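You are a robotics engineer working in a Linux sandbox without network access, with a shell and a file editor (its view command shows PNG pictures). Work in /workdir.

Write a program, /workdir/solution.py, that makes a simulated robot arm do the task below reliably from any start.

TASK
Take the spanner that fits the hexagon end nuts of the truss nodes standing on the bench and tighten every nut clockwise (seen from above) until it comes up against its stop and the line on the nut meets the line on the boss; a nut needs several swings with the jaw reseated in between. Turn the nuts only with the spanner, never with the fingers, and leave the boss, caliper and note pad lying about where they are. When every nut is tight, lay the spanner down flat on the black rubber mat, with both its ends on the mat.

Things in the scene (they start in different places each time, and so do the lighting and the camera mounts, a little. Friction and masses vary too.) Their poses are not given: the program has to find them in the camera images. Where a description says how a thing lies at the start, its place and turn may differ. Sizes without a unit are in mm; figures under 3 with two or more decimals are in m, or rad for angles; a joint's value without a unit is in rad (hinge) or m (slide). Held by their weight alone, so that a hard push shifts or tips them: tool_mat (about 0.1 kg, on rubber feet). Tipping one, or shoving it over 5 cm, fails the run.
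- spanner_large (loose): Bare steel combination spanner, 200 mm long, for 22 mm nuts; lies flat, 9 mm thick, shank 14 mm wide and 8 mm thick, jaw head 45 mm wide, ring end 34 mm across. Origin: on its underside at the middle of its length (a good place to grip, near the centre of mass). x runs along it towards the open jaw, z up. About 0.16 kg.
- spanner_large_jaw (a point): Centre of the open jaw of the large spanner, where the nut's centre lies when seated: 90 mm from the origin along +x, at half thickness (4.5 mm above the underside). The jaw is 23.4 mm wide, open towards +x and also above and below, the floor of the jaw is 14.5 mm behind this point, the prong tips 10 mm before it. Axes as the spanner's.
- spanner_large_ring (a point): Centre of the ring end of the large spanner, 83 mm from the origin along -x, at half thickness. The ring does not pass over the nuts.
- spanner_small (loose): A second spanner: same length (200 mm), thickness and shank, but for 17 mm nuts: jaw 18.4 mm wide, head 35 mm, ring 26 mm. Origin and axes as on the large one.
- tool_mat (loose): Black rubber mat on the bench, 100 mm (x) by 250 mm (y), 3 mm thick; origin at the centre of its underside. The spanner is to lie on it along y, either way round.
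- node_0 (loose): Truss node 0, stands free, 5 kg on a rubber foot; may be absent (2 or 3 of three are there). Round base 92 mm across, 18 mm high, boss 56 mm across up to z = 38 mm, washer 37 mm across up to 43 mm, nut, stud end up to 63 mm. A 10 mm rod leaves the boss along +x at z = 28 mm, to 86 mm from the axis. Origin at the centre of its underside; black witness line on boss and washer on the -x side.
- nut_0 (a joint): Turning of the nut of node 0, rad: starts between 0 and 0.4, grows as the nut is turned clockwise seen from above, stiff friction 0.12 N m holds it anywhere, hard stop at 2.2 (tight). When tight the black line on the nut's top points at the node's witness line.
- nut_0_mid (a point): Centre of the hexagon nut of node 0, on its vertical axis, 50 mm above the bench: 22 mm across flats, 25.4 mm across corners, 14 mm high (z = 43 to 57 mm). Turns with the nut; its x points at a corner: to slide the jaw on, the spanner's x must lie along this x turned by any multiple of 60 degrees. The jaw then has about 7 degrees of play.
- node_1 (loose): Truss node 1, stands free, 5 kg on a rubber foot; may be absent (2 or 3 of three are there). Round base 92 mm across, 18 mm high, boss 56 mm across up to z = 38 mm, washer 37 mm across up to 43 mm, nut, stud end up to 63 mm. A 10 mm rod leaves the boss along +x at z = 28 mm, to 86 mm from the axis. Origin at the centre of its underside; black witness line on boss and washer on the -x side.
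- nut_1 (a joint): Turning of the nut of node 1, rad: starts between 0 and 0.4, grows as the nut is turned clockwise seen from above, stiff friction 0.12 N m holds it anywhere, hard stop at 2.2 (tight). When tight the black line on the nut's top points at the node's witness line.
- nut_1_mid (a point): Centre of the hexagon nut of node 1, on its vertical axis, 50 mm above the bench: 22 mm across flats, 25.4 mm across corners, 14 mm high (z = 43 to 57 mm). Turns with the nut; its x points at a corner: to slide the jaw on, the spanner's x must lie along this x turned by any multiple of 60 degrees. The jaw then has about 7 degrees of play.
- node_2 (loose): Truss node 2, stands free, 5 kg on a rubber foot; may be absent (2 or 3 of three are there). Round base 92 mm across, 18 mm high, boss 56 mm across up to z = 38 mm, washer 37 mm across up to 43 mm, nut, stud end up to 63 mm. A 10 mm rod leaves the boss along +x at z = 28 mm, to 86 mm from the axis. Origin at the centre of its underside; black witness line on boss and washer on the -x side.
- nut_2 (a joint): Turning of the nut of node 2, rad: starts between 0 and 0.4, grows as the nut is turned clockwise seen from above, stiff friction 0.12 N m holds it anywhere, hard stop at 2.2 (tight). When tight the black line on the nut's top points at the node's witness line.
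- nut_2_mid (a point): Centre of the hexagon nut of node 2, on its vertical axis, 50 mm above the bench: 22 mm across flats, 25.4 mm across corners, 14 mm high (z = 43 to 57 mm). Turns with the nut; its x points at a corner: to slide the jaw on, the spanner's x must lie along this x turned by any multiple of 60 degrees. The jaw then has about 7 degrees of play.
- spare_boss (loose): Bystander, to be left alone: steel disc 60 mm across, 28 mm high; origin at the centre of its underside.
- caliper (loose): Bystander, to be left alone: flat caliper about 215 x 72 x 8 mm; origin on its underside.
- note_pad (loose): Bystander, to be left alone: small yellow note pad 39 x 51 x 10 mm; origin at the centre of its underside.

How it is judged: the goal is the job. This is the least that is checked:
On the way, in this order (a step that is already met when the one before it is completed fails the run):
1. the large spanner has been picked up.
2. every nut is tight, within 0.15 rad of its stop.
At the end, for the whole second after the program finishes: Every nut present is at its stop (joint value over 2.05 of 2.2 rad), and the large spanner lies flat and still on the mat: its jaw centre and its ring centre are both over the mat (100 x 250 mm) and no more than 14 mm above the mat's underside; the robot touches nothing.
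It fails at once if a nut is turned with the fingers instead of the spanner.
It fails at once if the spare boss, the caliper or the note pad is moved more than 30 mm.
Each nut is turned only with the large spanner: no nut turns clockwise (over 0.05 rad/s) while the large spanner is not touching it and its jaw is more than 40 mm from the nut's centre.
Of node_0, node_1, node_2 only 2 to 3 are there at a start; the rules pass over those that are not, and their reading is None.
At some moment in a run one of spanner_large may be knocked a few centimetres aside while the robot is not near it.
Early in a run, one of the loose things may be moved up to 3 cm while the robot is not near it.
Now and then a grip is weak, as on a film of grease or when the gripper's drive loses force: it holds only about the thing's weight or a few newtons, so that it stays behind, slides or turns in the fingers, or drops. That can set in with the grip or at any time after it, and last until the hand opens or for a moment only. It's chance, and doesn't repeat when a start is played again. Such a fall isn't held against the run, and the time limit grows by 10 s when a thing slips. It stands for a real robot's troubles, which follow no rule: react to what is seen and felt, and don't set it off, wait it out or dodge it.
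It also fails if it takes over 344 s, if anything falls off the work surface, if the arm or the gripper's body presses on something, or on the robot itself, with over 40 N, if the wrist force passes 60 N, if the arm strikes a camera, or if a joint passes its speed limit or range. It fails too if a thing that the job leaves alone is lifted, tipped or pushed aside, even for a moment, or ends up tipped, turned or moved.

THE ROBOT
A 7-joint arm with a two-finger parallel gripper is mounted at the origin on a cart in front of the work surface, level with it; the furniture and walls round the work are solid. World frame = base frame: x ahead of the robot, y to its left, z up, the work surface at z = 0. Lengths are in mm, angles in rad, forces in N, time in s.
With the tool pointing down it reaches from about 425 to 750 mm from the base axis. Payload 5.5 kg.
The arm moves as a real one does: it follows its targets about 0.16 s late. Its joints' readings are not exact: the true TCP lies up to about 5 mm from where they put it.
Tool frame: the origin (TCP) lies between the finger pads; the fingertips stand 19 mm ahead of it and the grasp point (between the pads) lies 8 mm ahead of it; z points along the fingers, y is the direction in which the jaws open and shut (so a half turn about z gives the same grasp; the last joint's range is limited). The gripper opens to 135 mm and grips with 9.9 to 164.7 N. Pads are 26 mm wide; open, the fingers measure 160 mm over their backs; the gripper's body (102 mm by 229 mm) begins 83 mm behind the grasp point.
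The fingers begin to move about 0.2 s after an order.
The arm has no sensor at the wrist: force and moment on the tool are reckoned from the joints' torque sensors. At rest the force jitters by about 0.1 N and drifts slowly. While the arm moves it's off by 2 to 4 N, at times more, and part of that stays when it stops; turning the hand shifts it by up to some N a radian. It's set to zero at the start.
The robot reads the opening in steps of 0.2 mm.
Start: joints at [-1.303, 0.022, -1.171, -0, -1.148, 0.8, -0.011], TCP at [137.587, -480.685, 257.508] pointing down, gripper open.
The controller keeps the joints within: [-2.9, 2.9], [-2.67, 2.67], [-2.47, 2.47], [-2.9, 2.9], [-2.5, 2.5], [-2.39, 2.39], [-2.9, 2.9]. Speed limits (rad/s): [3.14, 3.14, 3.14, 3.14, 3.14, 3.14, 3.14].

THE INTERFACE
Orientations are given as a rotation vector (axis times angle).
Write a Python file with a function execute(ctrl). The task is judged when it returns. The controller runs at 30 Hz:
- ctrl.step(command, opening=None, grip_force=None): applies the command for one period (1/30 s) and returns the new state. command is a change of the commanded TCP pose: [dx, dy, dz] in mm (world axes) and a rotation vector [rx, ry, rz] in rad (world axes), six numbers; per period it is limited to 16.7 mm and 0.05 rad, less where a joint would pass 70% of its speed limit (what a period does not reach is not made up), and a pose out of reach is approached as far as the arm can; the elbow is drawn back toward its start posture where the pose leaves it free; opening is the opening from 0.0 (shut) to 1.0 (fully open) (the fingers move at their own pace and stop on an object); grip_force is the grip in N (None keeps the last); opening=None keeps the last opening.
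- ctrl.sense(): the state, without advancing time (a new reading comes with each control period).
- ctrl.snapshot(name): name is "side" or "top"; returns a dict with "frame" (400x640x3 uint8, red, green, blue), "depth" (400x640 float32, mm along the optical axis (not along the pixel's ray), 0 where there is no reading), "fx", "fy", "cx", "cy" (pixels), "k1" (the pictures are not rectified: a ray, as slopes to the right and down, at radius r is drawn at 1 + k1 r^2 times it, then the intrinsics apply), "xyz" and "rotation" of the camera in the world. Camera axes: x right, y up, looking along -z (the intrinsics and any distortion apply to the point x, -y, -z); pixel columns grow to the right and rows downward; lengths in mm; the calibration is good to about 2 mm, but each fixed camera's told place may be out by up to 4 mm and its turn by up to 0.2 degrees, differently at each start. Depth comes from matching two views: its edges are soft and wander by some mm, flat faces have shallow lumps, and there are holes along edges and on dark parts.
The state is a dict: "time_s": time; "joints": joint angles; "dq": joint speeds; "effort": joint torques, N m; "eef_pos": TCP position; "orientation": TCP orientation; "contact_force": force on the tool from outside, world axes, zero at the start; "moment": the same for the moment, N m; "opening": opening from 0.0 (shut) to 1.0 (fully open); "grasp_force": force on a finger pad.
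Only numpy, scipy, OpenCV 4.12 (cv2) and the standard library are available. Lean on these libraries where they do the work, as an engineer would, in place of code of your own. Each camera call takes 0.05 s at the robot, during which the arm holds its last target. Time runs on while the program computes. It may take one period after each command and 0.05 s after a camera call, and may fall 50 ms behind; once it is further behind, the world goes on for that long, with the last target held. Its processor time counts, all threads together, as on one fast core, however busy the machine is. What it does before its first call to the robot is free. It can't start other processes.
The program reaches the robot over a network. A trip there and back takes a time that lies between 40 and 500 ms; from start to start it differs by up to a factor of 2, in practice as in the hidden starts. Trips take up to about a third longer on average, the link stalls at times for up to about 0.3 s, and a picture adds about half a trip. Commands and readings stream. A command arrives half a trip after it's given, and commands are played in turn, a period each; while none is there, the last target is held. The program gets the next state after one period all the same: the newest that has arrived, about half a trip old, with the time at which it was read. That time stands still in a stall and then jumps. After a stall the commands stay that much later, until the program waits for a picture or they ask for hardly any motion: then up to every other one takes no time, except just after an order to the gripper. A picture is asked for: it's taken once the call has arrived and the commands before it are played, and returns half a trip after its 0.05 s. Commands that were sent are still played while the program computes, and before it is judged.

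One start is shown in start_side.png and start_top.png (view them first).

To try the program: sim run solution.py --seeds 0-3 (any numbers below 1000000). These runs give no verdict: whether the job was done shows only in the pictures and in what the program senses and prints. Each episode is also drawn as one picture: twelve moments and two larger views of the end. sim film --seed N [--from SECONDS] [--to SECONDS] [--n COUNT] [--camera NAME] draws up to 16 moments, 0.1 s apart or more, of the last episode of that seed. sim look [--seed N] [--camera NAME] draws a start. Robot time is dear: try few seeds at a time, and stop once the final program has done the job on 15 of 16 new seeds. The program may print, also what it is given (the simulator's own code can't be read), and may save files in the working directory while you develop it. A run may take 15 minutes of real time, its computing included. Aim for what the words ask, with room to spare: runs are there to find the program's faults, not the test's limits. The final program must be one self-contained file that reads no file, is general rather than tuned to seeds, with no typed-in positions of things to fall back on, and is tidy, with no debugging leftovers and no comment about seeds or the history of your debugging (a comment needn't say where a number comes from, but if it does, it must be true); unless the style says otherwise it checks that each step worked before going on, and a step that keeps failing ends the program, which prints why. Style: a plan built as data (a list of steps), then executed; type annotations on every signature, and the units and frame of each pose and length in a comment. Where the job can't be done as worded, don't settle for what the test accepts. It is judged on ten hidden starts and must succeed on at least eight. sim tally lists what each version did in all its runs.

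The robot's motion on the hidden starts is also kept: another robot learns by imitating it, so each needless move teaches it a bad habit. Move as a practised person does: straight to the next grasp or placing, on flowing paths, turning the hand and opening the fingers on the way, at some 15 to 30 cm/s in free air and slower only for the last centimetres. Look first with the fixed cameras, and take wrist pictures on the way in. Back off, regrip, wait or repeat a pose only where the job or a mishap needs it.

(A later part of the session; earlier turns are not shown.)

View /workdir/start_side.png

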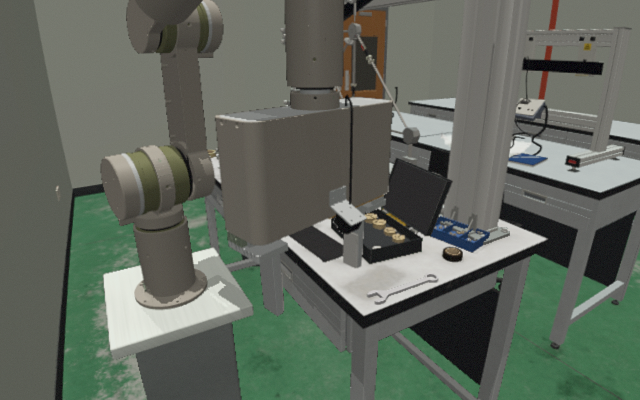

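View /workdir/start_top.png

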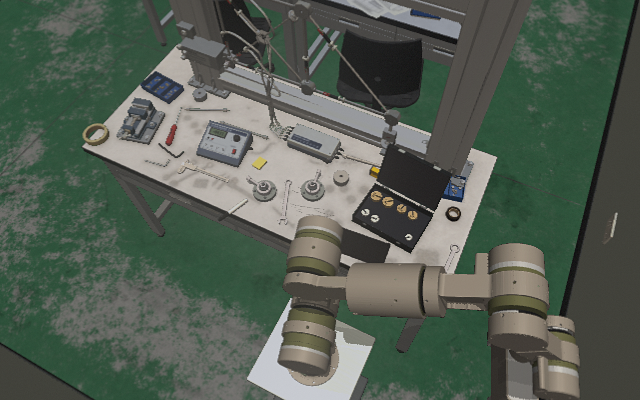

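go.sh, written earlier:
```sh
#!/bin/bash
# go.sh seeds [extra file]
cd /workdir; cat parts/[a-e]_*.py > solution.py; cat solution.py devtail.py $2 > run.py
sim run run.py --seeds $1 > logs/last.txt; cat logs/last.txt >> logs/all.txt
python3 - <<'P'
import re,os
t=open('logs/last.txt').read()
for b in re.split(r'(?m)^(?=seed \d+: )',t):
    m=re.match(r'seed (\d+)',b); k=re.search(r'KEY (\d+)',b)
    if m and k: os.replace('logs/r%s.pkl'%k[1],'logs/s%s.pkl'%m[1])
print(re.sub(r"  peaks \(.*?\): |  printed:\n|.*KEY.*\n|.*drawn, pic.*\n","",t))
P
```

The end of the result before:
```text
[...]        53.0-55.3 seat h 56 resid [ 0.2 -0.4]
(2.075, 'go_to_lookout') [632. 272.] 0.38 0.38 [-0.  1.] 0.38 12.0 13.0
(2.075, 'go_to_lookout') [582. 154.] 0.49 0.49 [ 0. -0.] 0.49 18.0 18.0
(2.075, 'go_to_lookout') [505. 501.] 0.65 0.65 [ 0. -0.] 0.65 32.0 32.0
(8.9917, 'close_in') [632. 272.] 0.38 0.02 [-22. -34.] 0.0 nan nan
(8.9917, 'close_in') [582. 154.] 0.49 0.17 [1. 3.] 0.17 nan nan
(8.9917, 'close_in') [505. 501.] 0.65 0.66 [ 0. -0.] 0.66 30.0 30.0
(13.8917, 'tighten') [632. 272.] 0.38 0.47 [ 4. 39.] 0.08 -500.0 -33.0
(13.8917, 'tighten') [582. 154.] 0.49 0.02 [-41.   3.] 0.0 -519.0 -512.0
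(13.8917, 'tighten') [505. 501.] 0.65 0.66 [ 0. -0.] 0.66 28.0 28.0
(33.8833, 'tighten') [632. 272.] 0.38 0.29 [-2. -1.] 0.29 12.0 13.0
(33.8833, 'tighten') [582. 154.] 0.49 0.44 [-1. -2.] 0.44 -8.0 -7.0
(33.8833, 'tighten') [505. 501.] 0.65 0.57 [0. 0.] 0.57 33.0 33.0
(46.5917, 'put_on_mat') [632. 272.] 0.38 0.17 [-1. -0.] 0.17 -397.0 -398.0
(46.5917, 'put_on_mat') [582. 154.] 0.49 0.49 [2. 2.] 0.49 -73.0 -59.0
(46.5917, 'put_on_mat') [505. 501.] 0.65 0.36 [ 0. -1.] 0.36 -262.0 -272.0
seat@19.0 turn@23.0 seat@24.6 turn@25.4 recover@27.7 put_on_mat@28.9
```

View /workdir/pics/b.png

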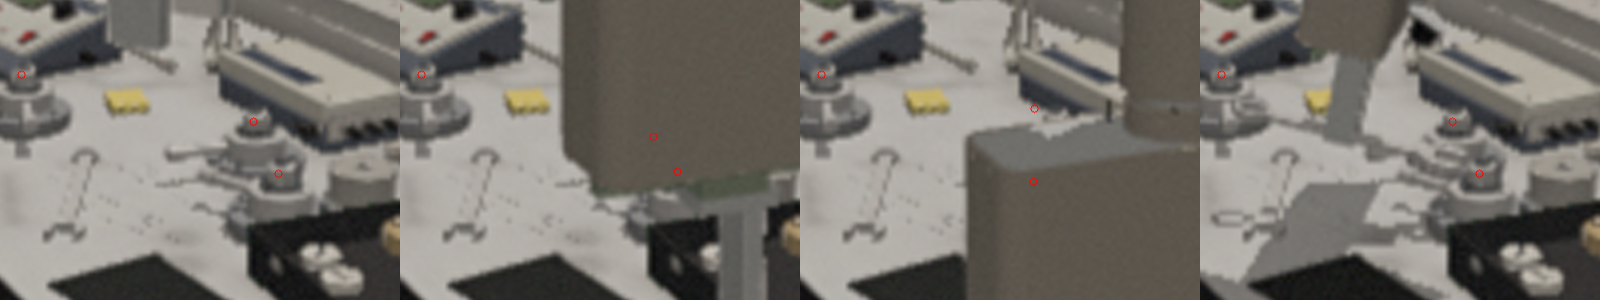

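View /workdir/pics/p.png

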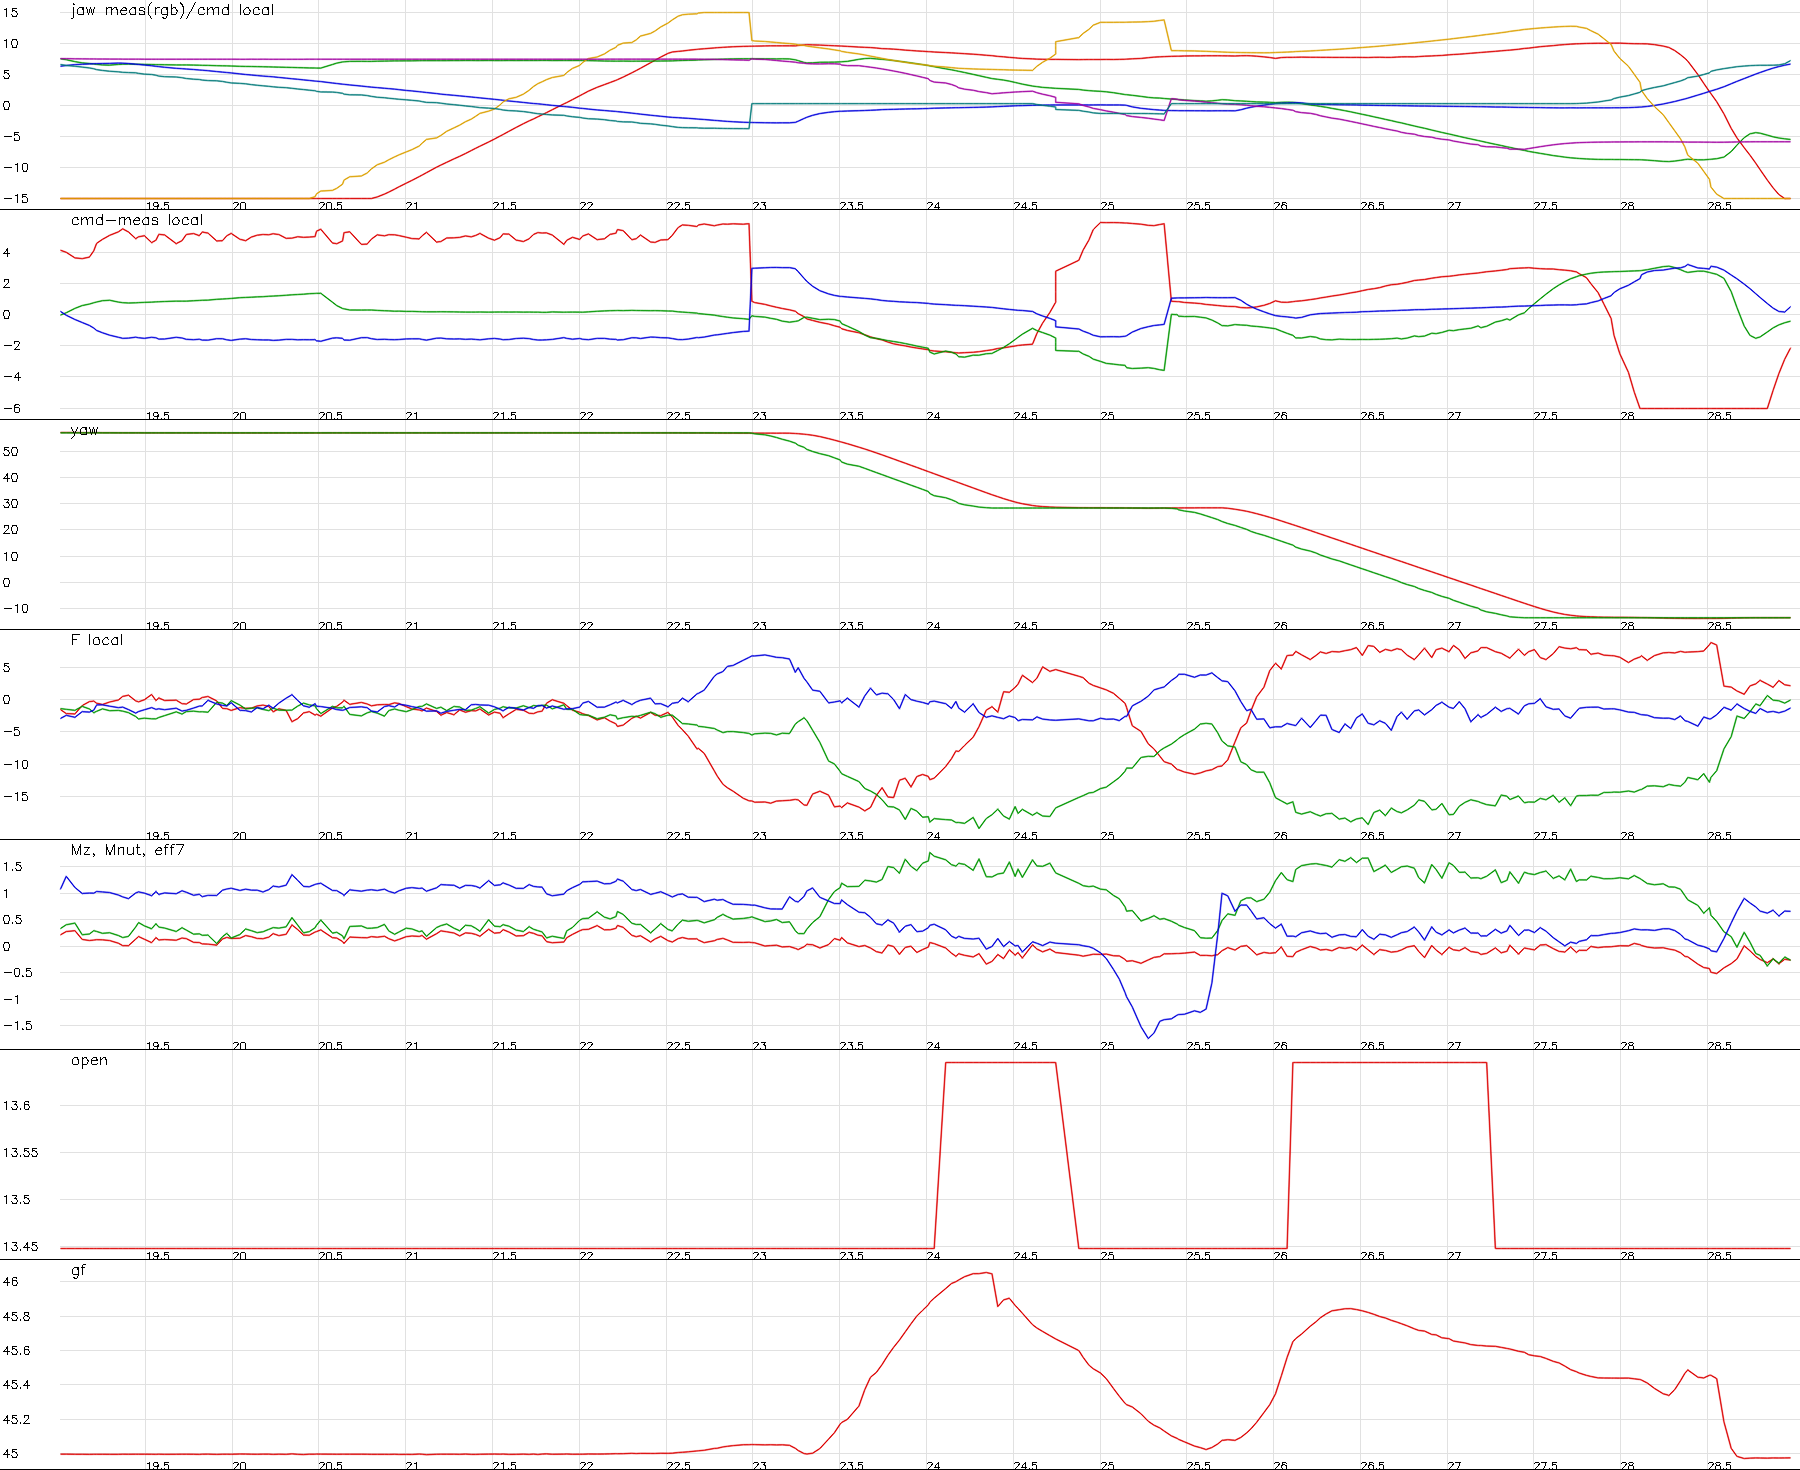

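```bash
cd /workdir; export OMP_NUM_THREADS=1; cat > e1.py <<'E'
from ed import sub
s=open('parts/e_job.py').read()
a=s.index('    def refresh('); b=s.index('    # ------------------------------------------------------------ picking up')
s=s[:a]+'''    def moved_nodes(self, view: View, camera: int) -> Iterator[tuple[Node, Pose]]:
        """The unfinished nodes that a camera now sees clearly off their places, each with its match in the picture."""
        detail = view.detail(100)
        for node in self.nodes:
            old = node.seen[camera]
            if node.tight or old.score < 0.24:
                continue
            match = slide(view, detail, NODE, old, (38, 38))
            if (match.score > max(0.3, 0.7 * old.score) and np.linalg.norm(match.xy - old.xy) > 7
                    and slide(view, detail, NODE, old, (3, 3)).score < 0.75 * match.score
                    and standing_out(view, match.xy) > 3):
                yield node, fit(view, detail, NODE, match, (4, 4), 0.06, 4)

    def refresh(self, side: View) -> None:
        """Follow the mat in a new side picture, and note whether a node seems to have been moved."""
        mat = find_mat(side)
        if mat is not None and mat.score > -14:
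            self.mat = self.as_seen(mat, SIDE, -1)
        self.doubt = self.doubt or any(self.moved_nodes(side, SIDE))

    def look_over(self) -> tuple[View, View]:
        """Take new pictures from the lookout, and follow the mat and the nodes in them."""
        views = self.go_to_lookout()
        self.refresh(views[SIDE])
        for node, new in self.moved_nodes(views[TOP], TOP):
            old = node.seen[TOP]
            node.move(new.xy - old.xy, new.heading - old.heading)
            print(f"a node has moved by {np.linalg.norm(new.xy - old.xy):.0f} mm")
        self.terrain.nodes, self.doubt = [node.pose for node in self.nodes], False
        return views

'''+s[b:]
open('parts/e_job.py','w').write(s)
sub('e_job.py','''        views = self.go_to_lookout()
        self.refresh(views[SIDE], views[TOP])
        sighting''','''        views = self.look_over()
        sighting''',
'self.refresh(views[SIDE], views[TOP])','self.refresh(views[SIDE])',
'''            if self.misses:
                top, side = self.go_to_lookout()
                self.refresh(side, top)
            else:
                self.refresh(self.arm.look(SIDE))
''','''            self.refresh(self.arm.look(SIDE))
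            if self.misses or self.doubt:
                self.look_over()
''',
'''    on_nut: Node | None''','''    doubt: bool = False  # whether a node seems to have been moved since the last pictures from the lookout
    on_nut: Node | None''',
'abs(solution[2] - self.lever) > 14','not -22 < solution[2] - self.lever < 14')
E
PYTHONPATH=. python3 e1.py
cat > t54.py <<'E'
from t18 import *
def one(f):
    log,pics,_=pickle.load(open(f,'rb')); P=load(f); N=find_nodes(P); out=[]; rng=np.random.default_rng(1)
    for p in pics[2:]:
        k=int(p[0]=='side')
        if p[2]=='put_on_mat' or (k==0 and p[2]!='go_to_lookout'): continue
        v=View(p[3])
        for shift in (0,15,28):
            j=Job(None); j.nodes=[Node(n[0],n) for n in N]
            for n in j.nodes: n.move(shift*unit(rng.uniform(0,7)),0)
            M=dict(j.moved_nodes(v,k))
            for n,t in zip(j.nodes,N): out.append((f,p[0],p[2],shift,n in M,float(np.linalg.norm(M[n].xy-t[k].xy)) if n in M else 0,wrap(M[n].heading-t[k].heading) if n in M else 0))
    return out
if __name__=='__main__':
    F=glob.glob('logs/s[12]???.pkl')+['logs/s%d.pkl'%k for k in (200,201,202,203,417,428,441,414,415,308,330,3,5,6,8,9,10)]
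    R=sum(Pool(4).map(one,F),[])
    for sh in (0,15,28):
        for cam in ('top','side'):
            M=[r for r in R if r[3]==sh and r[1]==cam]; print(sh,cam,len(M),sum(r[4] for r in M),round(max(r[5] for r in M),1),np.percentile([abs(r[6]) for r in M],[90,100]).round(2))
    print([r for r in R if r[3]==0 and r[4]])
E
python3 t54.py
cat > t55.py <<'E'
from t18 import *
f='logs/s2002.pkl'; log,pics,_=pickle.load(open(f,'rb')); P=load(f); S=find_large_spanner(P); print(S)
for p in pics[2:4]:
    v=View(p[3]); print(fit(v,v.steel(),LARGE,S.per_view[0],(70,70),.05,5))
E
python3 t55.py
```

```text
0 top 131 0 0 [0. 0.]
0 side 560 0 0 [0. 0.]
15 top 131 125 0.7 [0.06 0.17]
15 side 560 331 6.2 [0.08 0.24]
28 top 131 125 0.8 [0.06 0.17]
28 side 560 336 13.1 [0.08 0.24]
[]
Sighting(per_view=(Pose(xy=array([510.0295529 , 272.67771424]), heading=0.1766583786502815, z=0.0, slope=0.0, score=0.5201433897018433), Pose(xy=array([509.39212089, 270.79183896]), heading=0.18656282376018019, z=0.0, slope=0.0, score=0.3677283525466919)), score=0.6370033650752779, edges=0.4893733263015747, largeness=1.5083433763751721)
Pose(xy=array([479.29877966, 202.05611352]), heading=0.4266583786502815, z=0.0, slope=0.0, score=0.1862977296113968)
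Pose(xy=array([492.9168919 , 283.11350587]), heading=0.1961400768097139, z=0.0, slope=0.0, score=0.41005051136016846)
```

```bash
cd /workdir; export OMP_NUM_THREADS=1; cat > e1.py <<'E'
from ed import sub
sub('e_job.py','''Iterator[tuple[Node, Pose]]:
        """The unfinished nodes that a camera now sees clearly off their places, each with its match in the picture."""''',
'''Iterator[tuple[Node, Array]]:
        """The unfinished nodes that a camera now sees clearly off their places, each with its shift (mm, world)."""''',
'yield node, fit(view, detail, NODE, match, (4, 4), 0.06, 4)','yield node, match.xy - old.xy',
'''        for node, new in self.moved_nodes(views[TOP], TOP):
            old = node.seen[TOP]
            node.move(new.xy - old.xy, new.heading - old.heading)
            print(f"a node has moved by {np.linalg.norm(new.xy - old.xy):.0f} mm")
''','''        for node, shift in self.moved_nodes(views[TOP], TOP):
            spin = wrap(find_rod(views, tuple(replace(p, xy=p.xy + shift) for p in node.seen)) - node.pose.heading)
            node.move(shift, spin if abs(spin) < 0.5 else 0.0)  # a larger one is a fallen spanner taken for the rod
            print(f"a node has moved by {np.linalg.norm(shift):.0f} mm")
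''')
E
PYTHONPATH=. python3 e1.py
cat > x_mv.py <<'E'
_mp=make_plan
def make_plan(job):
    p=_mp(job); n=p[1].action.args[0]; h=plan_swings(job.terrain,n.pose,n.turn,1.5)[0].start
    n.move(28*unit(h),0.1); print('   INJECT'); return p
E
./go.sh 2003 | grep -v 'travel\|seat h\|swing to'; cp logs/s2003.pkl logs/s2003a.pkl; ./go.sh 2001,2003 x_mv.py | grep -v 'travel\|seat h\|swing to'; python3 chk.py 2003a 2001 2003; python3 -m pyflakes solution.py; awk 'length>120' solution.py
```

View /workdir/pics/a.png

```text
seed 2003: ran (78.41 s, 5.63 s of it while the program computed)
{'wrist_N': 18.53, 'joint_speed': 0.48}
    1.5 s, survey the bench: done
       8.3-13.7 grasp gz 18.2 al 0 at [ 407. -193.   18.] h 82
    13.7 s, pick up the large spanner: done
    33.2 s, tighten nut 1 of 3: done
    49.5 s, tighten nut 2 of 3: done
    66.5 s, tighten nut 3 of 3: done
    73.2 s, lay the spanner on the mat: done
    END 73.2 offset [1.1 2. ] parallax [ 2.1 -5.5]
1 run

seed 2001: ran (164.01 s, 52.05 s of it while the program computed)
{'wrist_N': 38.99, 'joint_speed': 0.54}
    1.4 s, survey the bench: done
       INJECT
       7.8-13.0 grasp gz 18.2 al 0 at [408. -90.  18.] h 92
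    13.0 s, pick up the large spanner: done
    34.8 s, tighten nut 1 of 2: done
    42.7 s, tighten nut 2 of 2: the jaw did not find the nut
    51.3 s, tighten nut 2 of 2: a finger landed on something beside the spanner
    68.4 s, tighten nut 2 of 2: a finger landed on something beside the spanner
    86.0 s, tighten nut 2 of 2: a finger landed on something beside the spanner
    104.4 s, tighten nut 2 of 2: a finger landed on something beside the spanner
    122.4 s, tighten nut 2 of 2: a finger landed on something beside the spanner
    140.5 s, tighten nut 2 of 2: a finger landed on something beside the spanner
    158.1 s, tighten nut 2 of 2: a finger landed on something beside the spanner
    Giving up: could not tighten nut 2 of 2 in 8 attempts.
    END 159.0 offset [-35.8   0.6] parallax [ 4. -8.]
seed 2003: ran (136.49 s, 14.91 s of it while the program computed)
{'wrist_N': 29.95, 'joint_speed': 0.53}
    1.5 s, survey the bench: done
       INJECT
       8.2-13.5 grasp gz 18.2 al 0 at [ 407. -193.   18.] h 82
    13.5 s, pick up the large spanner: done
    36.1 s, tighten nut 1 of 3: done
    42.6 s, tighten nut 2 of 3: the jaw did not find the nut
    51.4 s, tighten nut 2 of 3: a finger landed on something beside the spanner
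       68.3-72.1 grasp gz 18.3 al -15 at [391.  -5.  21.] h 93
    108.4 s, tighten nut 2 of 3: done
    125.0 s, tighten nut 3 of 3: done
    131.5 s, lay the spanner on the mat: done
    END 131.5 offset [ 1.2 -0.4] parallax [ 2.1 -5.5]
2 run
```

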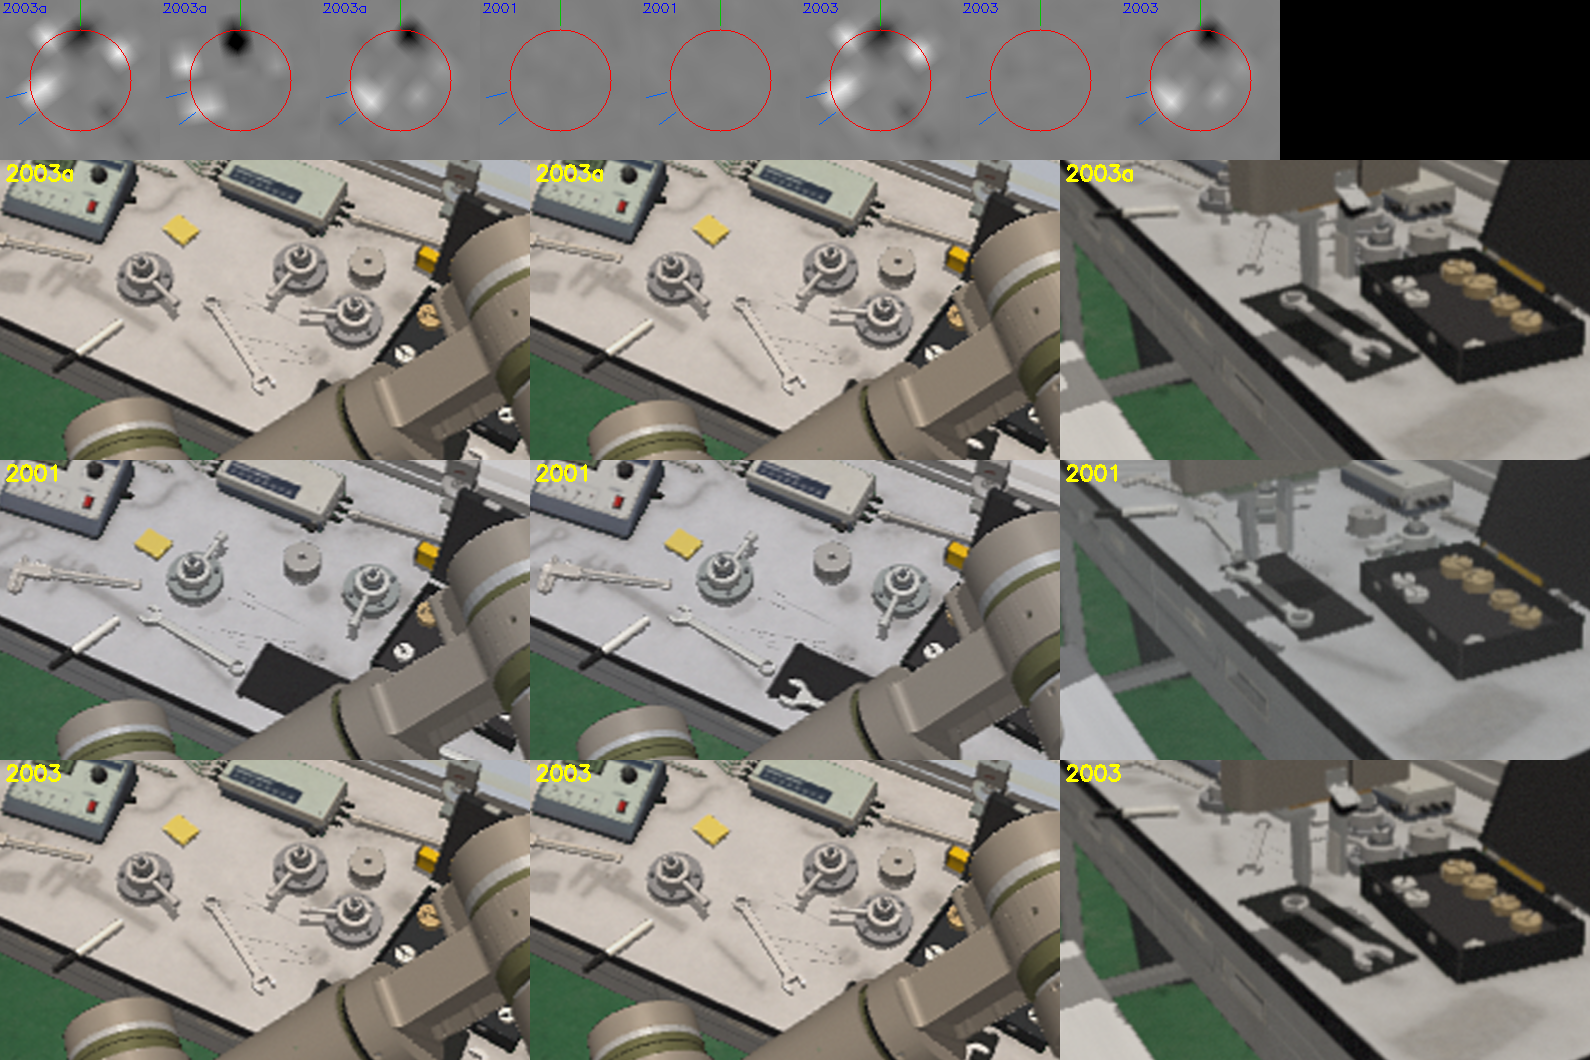

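```bash
cd /workdir; export OMP_NUM_THREADS=1; cat > e1.py <<'E'
from ed import sub
sub('e_job.py','''            centre = node.felt = self.stroke(node, centre, swing)
''','''            centre = self.stroke(node, centre, swing)
''','''            self.offset, self.gauged = centre - node.pose.xy, True
''','''            if np.linalg.norm(centre - node.pose.xy) > 16:  # more than the cameras are out: it has been moved
                node.move(centre - self.offset - node.pose.xy, 0.0)
            node.felt, self.offset, self.gauged = centre, centre - node.pose.xy, True
''','''        self.refresh(views[SIDE])
        found''','''        self.refresh(views[SIDE])
        self.doubt = self.doubt or any(self.moved_nodes(views[TOP], TOP))
        found''')
E
PYTHONPATH=. python3 e1.py; sed -i "s/ or (k==0 and p\[2\]!='go_to_lookout')//" t54.py; python3 t54.py
./go.sh 2001 x_mv.py | grep -v 'travel\|seat h\|swing to'; cp logs/s2001.pkl logs/s2001a.pkl; (cat x_mv.py; echo 'Job.moved_nodes=lambda s,v,c: iter(())') > x_mv2.py;  ./go.sh 2001 x_mv2.py | grep -v 'travel\|seat h\|swing to'; python3 chk.py 2001a 2001; python3 -m pyflakes solution.py; awk 'length>120' solution.py
```

View /workdir/pics/a.png

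```text
seed 2001: ran (63.49 s, 5.01 s of it while the program computed)
{'wrist_N': 18.82, 'joint_speed': 0.42}
    1.4 s, survey the bench: done
       INJECT
       7.8-12.9 grasp gz 18.2 al 0 at [408. -89.  18.] h 92
    12.9 s, pick up the large spanner: done
    a node has moved by 28 mm
    36.7 s, tighten nut 1 of 2: done
    52.9 s, tighten nut 2 of 2: done
    58.5 s, lay the spanner on the mat: done
    END 58.5 offset [-2.8 -2.3] parallax [ 4. -8.]
1 run

seed 2001: ran (61.45 s, 4.76 s of it while the program computed)
{'wrist_N': 24.84, 'joint_speed': 0.54}
    1.4 s, survey the bench: done
       INJECT
       8.0-12.9 grasp gz 18.2 al 0 at [408. -89.  18.] h 92
    12.9 s, pick up the large spanner: done
    34.8 s, tighten nut 1 of 2: done
    51.0 s, tighten nut 2 of 2: done
    56.6 s, lay the spanner on the mat: done
    END 56.6 offset [-4.2 -2.9] parallax [ 4. -8.]
1 run

multiprocessing.pool.RemoteTraceback: 
"""
Traceback (most recent call last):
  File "/workdir/t54.py", line 12, in one
    for n,t in zip(j.nodes,N): out.append((f,p[0],p[2],shift,n in M,float(np.linalg.norm(M[n].xy-t[k].xy)) if n in M else 0,wrap(M[n].heading-t[k].heading) if n in M else 0))
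                                                                                         ^^^^^^^
AttributeError: 'numpy.ndarray' object has no attribute 'xy'
"""

The above exception was the direct cause of the following exception:

Traceback (most recent call last):
  File "/workdir/t54.py", line 16, in <module>
    R=sum(Pool(4).map(one,F),[])
          ~~~~~~~~~~~^^^^^^^
AttributeError: 'numpy.ndarray' object has no attribute 'xy'
```

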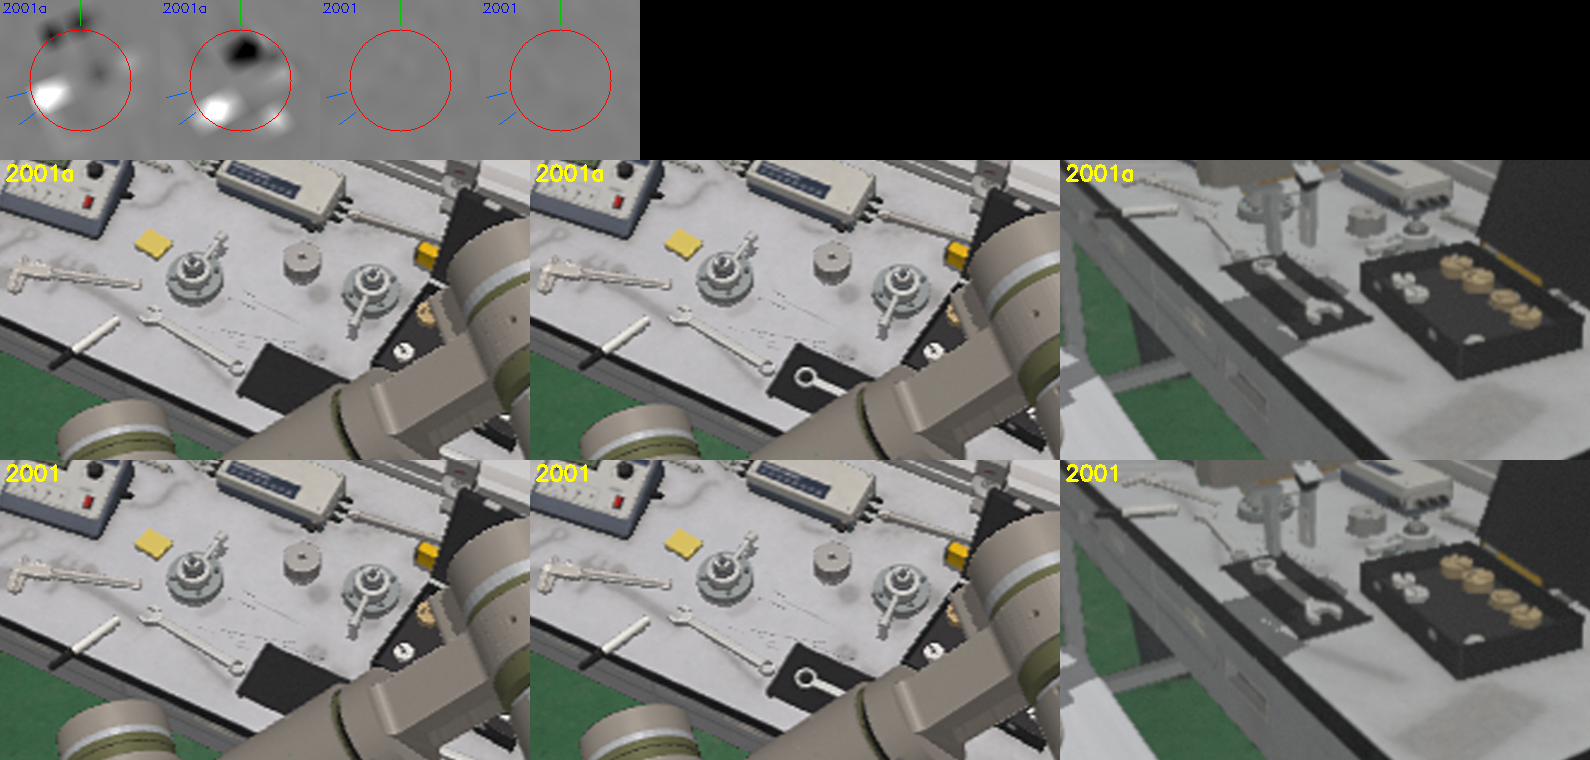

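```bash
cd /workdir; export OMP_NUM_THREADS=1; grep -A32 "^seed 2001: " logs/last.txt | cut -c1-150; python3 pl.py logs/s2001a.pkl 18 38; cp pics/p.png pics/p2.png; python3 pl.py logs/s2001.pkl 14 34; sed -i "s/float(np.linalg.norm(M\[n\].xy-t\[k\].xy))/float(np.linalg.norm(M[n]+n.seen[k].xy-t[k].xy))/; s/wrap(M\[n\].heading-t\[k\].heading)/0/" t54.py; python3 t54.py
```

View /workdir/pics/p.png

View /workdir/pics/p2.png

```text
seed 2001: ran (61.45 s, 4.76 s of it while the program computed)
  peaks (forces smoothed over 0.04 s; joint_speed as a share of its limit): {'wrist_N': 24.84, 'joint_speed': 0.54}
  printed:
    1.4 s, survey the bench: done
       INJECT
       8.0-12.9 grasp gz 18.2 al 0 at [408. -89.  18.] h 92
    12.9 s, pick up the large spanner: done
       16.3-22.7 seat h -3 resid [-25.7   0.8]
       24.4-24.9 seat h -31 resid [-0.9 -2.1]
          travel -1.2
          travel -1.7
       22.7-27.1 swing to -73 L 85.4>82.3 dC [-4.4 -0. ]
       29.4-31.4 seat h -4 resid [ 1.  -0.6]
          travel -7.0
       31.4-34.0 swing to -78 L 82.3>78.4 dC [-7.  -0.9]
    34.8 s, tighten nut 1 of 2: done
       38.2-40.7 seat h 45 resid [ 0.1 -0.5]
          travel -1.2
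       40.7-43.1 swing to -22 L 78.4>79.3 dC [ 0.5 -0.3]
       45.3-47.4 seat h 48 resid [ 0.8 -0.4]
          travel -2.2
       47.4-50.1 swing to -30 L 79.3>79.9 dC [ 0.1 -1.1]
    51.0 s, tighten nut 2 of 2: done
    56.6 s, lay the spanner on the mat: done
    END 56.6 offset [-4.2 -2.9] parallax [ 4. -8.]
    KEY 271220
seed 2001 drawn, picture: /workdir/pics/film_214_2001.png
1 run
work@18.0 stroke@21.5 seat@21.5 turn@24.8 seat@26.4 turn@26.7 work@29.1 stroke@31.1 seat@31.3 turn@33.2 work@35.9 work@14.0 stroke@16.2 seat@16.3 turn@22.7 seat@24.5 turn@24.9 work@27.2 stroke@29.2 seat@29.4 turn@31.5 0 top 236 0 0 [0. 0.]
0 side 560 0 0 [0. 0.]
15 top 236 189 0.6 [0. 0.]
15 side 560 327 12.7 [0. 0.]
28 top 236 189 0.5 [0. 0.]
28 side 560 334 13.9 [0. 0.]
[]
```

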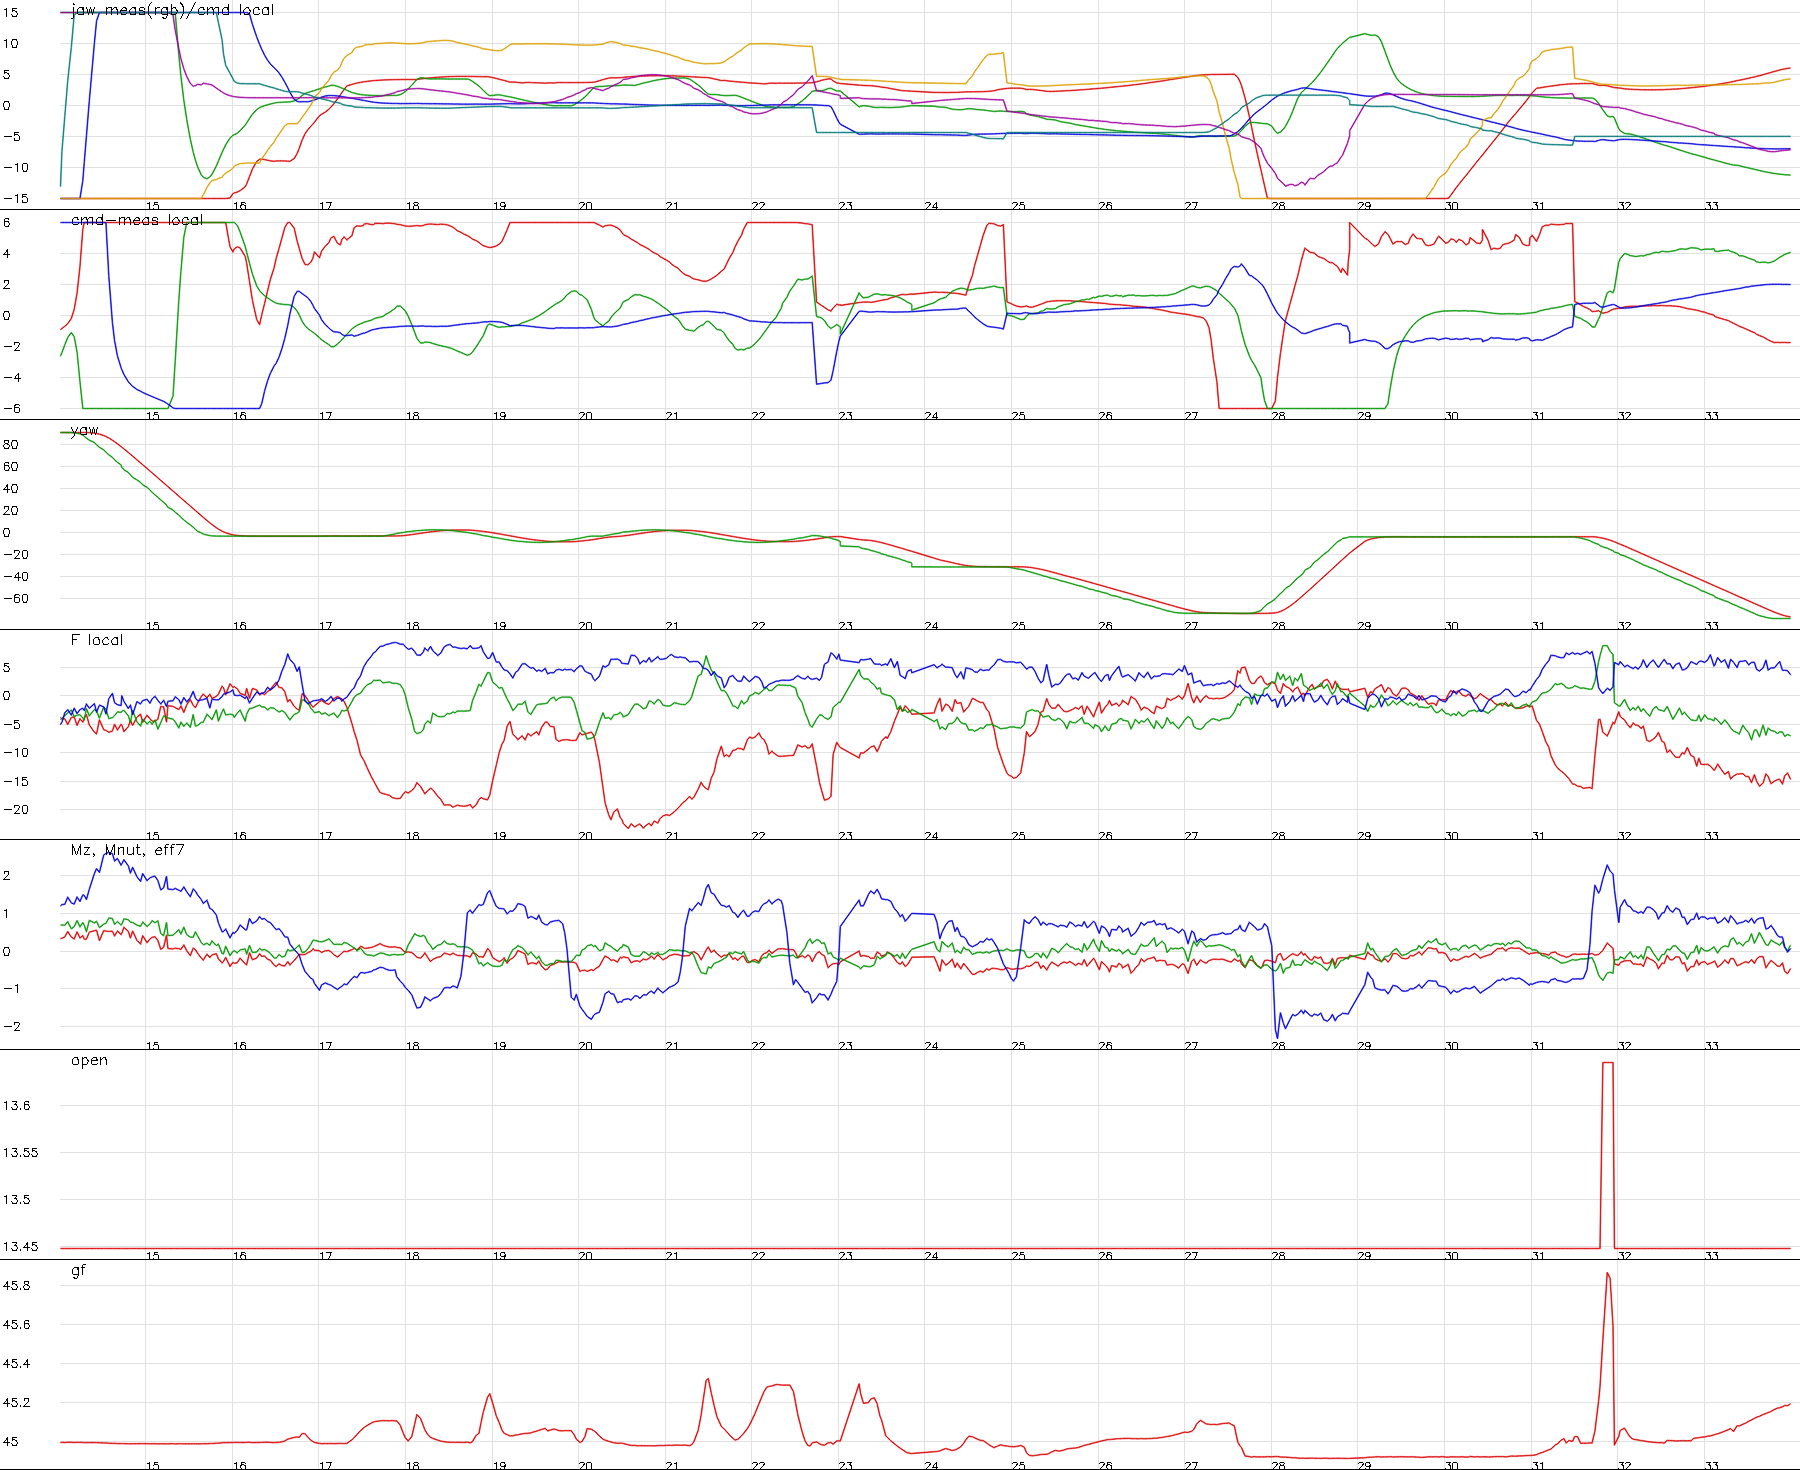

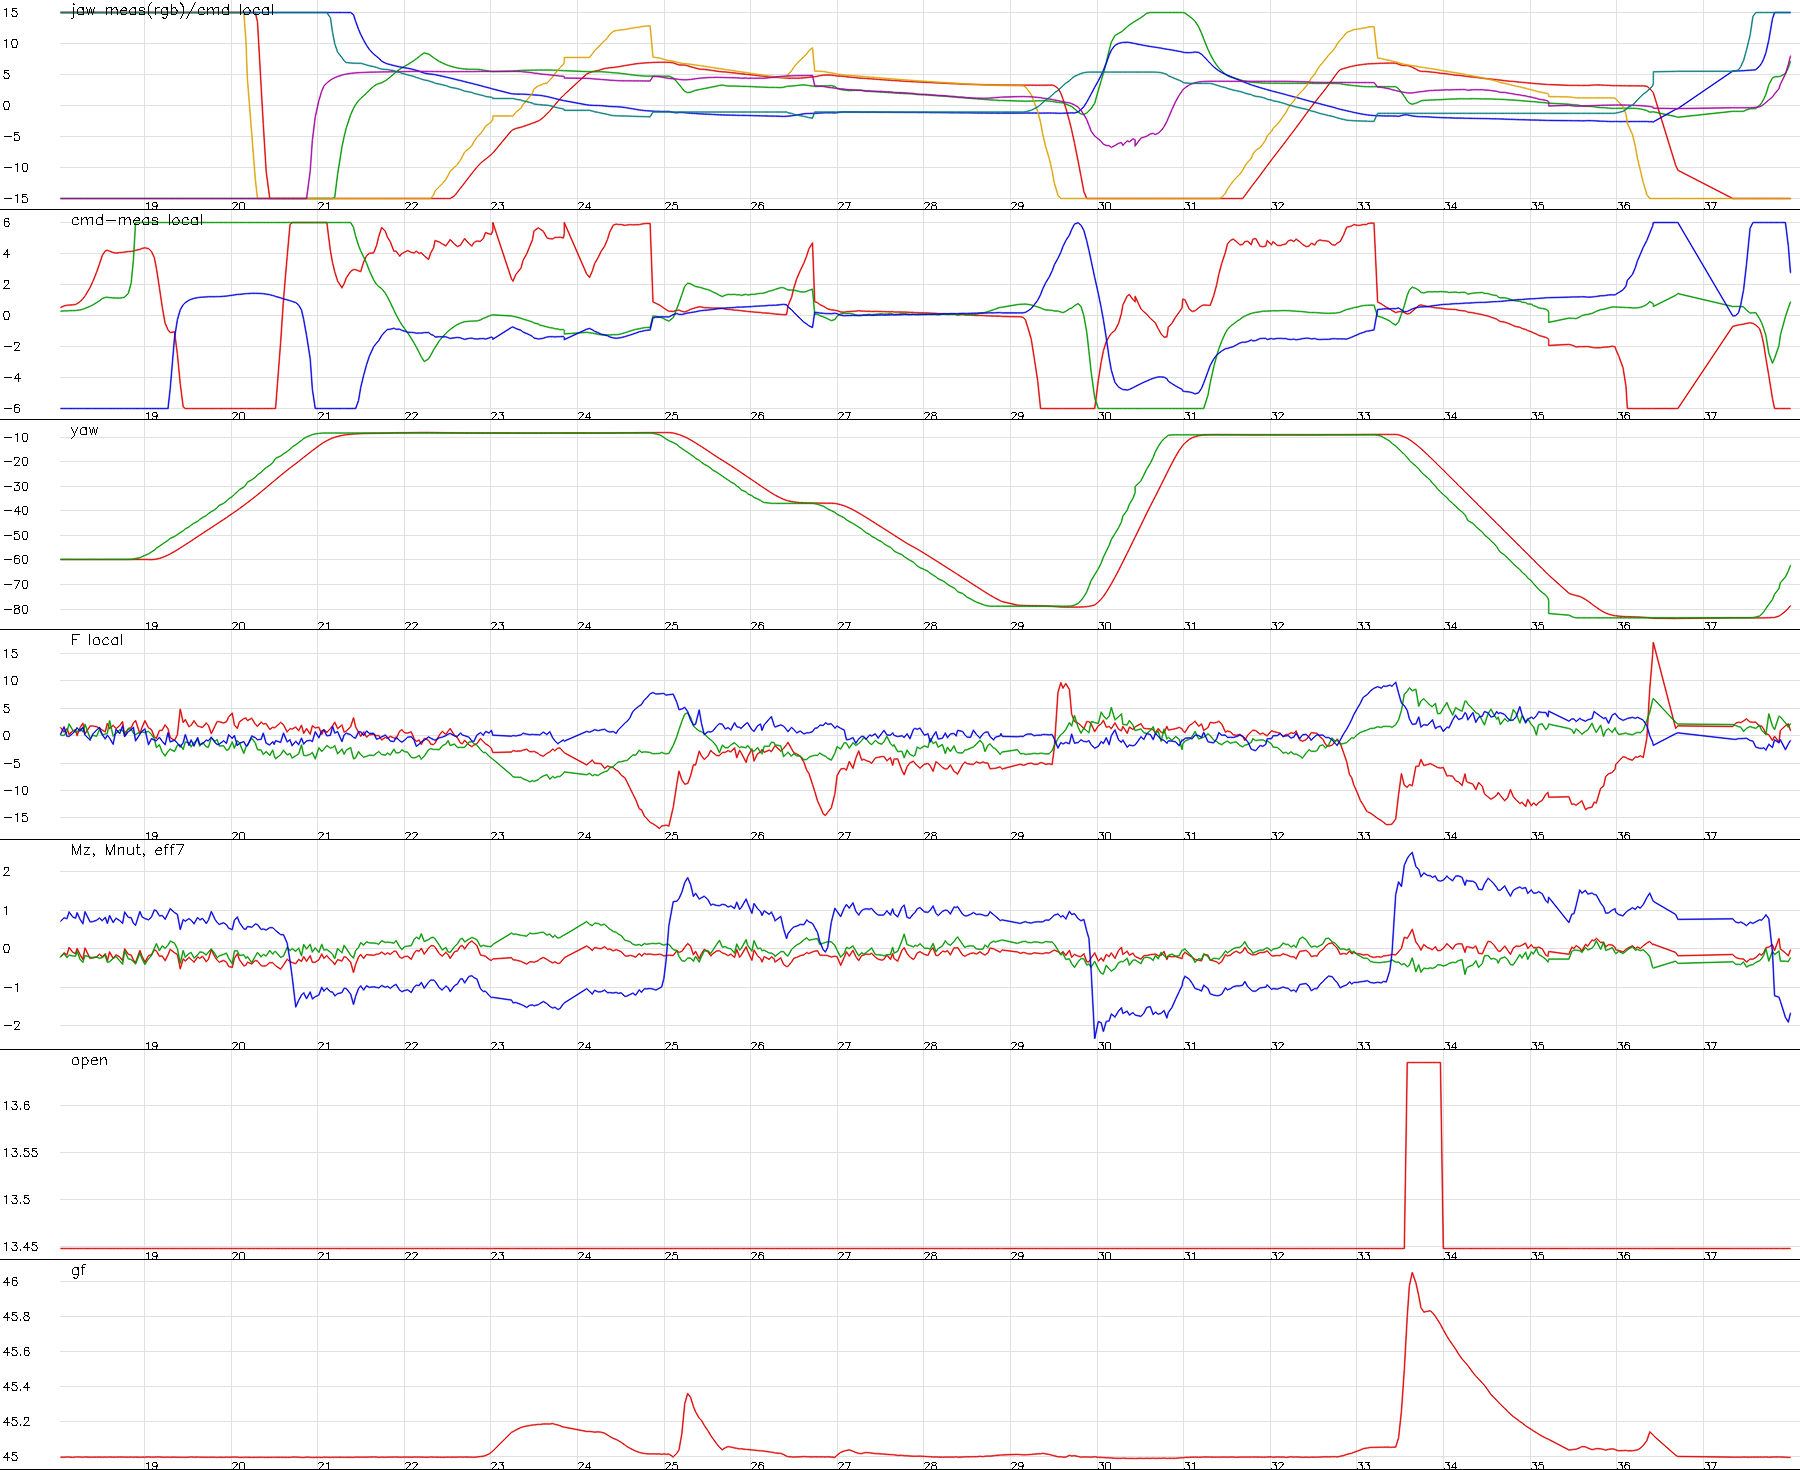

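```bash
cd /workdir; python3 - <<'E'
import re,numpy as np
t=open('logs/all.txt').read(); G=[];U=[]
for b in re.split(r'(?m)^(?=seed \d+: )',t):
    m=re.match(r'seed (\d+)',b)
    if not m or 'INJECT' in b or 'travel' not in b: continue
    fresh=True; first=None
    for l in b.split('\n'):
        if ' grasp gz' in l or 'reseating' in l: fresh=True; first=None
        k=re.search(r'seat h (\S+) resid \[\s*(\S+)\s+(\S+)',l)
        if k and first is None: first=float(k[2])
        k=re.search(r'L (\S+)>(\S+)',l)
        if k:
            (U if fresh else G).append((round(float(k[2])-float(k[1]),1),first,m[1])); fresh=False; first=None
print(len(G),sorted(G)[:8],sorted(G)[-5:]); print(sorted(G,key=lambda g:g[1])[:6]); print(len(U),sorted(U)[:6],sorted(U,key=lambda g:g[1])[:10])
E
```

```text
141 [(-4.6, 2.8, '201'), (-4.3, 1.5, '1001'), (-3.7, 1.2, '1001'), (-2.9, 2.0, '203'), (-2.1, 5.8, '201'), (-1.0, 0.6, '303'), (-1.0, 1.6, '428'), (-1.0, 2.1, '441')] [(1.2, 1.3, '303'), (2.5, -0.9, '203'), (2.9, 0.8, '1001'), (3.1, 1.0, '1001'), (3.4, -5.9, '303')]
[(3.4, -5.9, '303'), (2.5, -0.9, '203'), (0.9, -0.7, '1010'), (-0.1, -0.4, '2003'), (0.2, -0.3, '1004'), (0.0, -0.3, '308')]
34 [(-8.3, 11.0, '441'), (-6.5, 13.3, '200'), (-5.5, -0.8, '202'), (-4.7, 4.4, '203'), (-3.3, 0.8, '2000'), (-3.3, 4.7, '1000')] [(7.7, -9.1, '201'), (1.8, -8.4, '1011'), (7.6, -7.3, '1002'), (6.6, -5.9, '308'), (4.2, -5.7, '1009'), (4.3, -5.2, '1009'), (4.4, -4.8, '1007'), (-0.8, -3.5, '2002'), (0.1, -3.1, '2001'), (-2.2, -2.9, '417')]
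```

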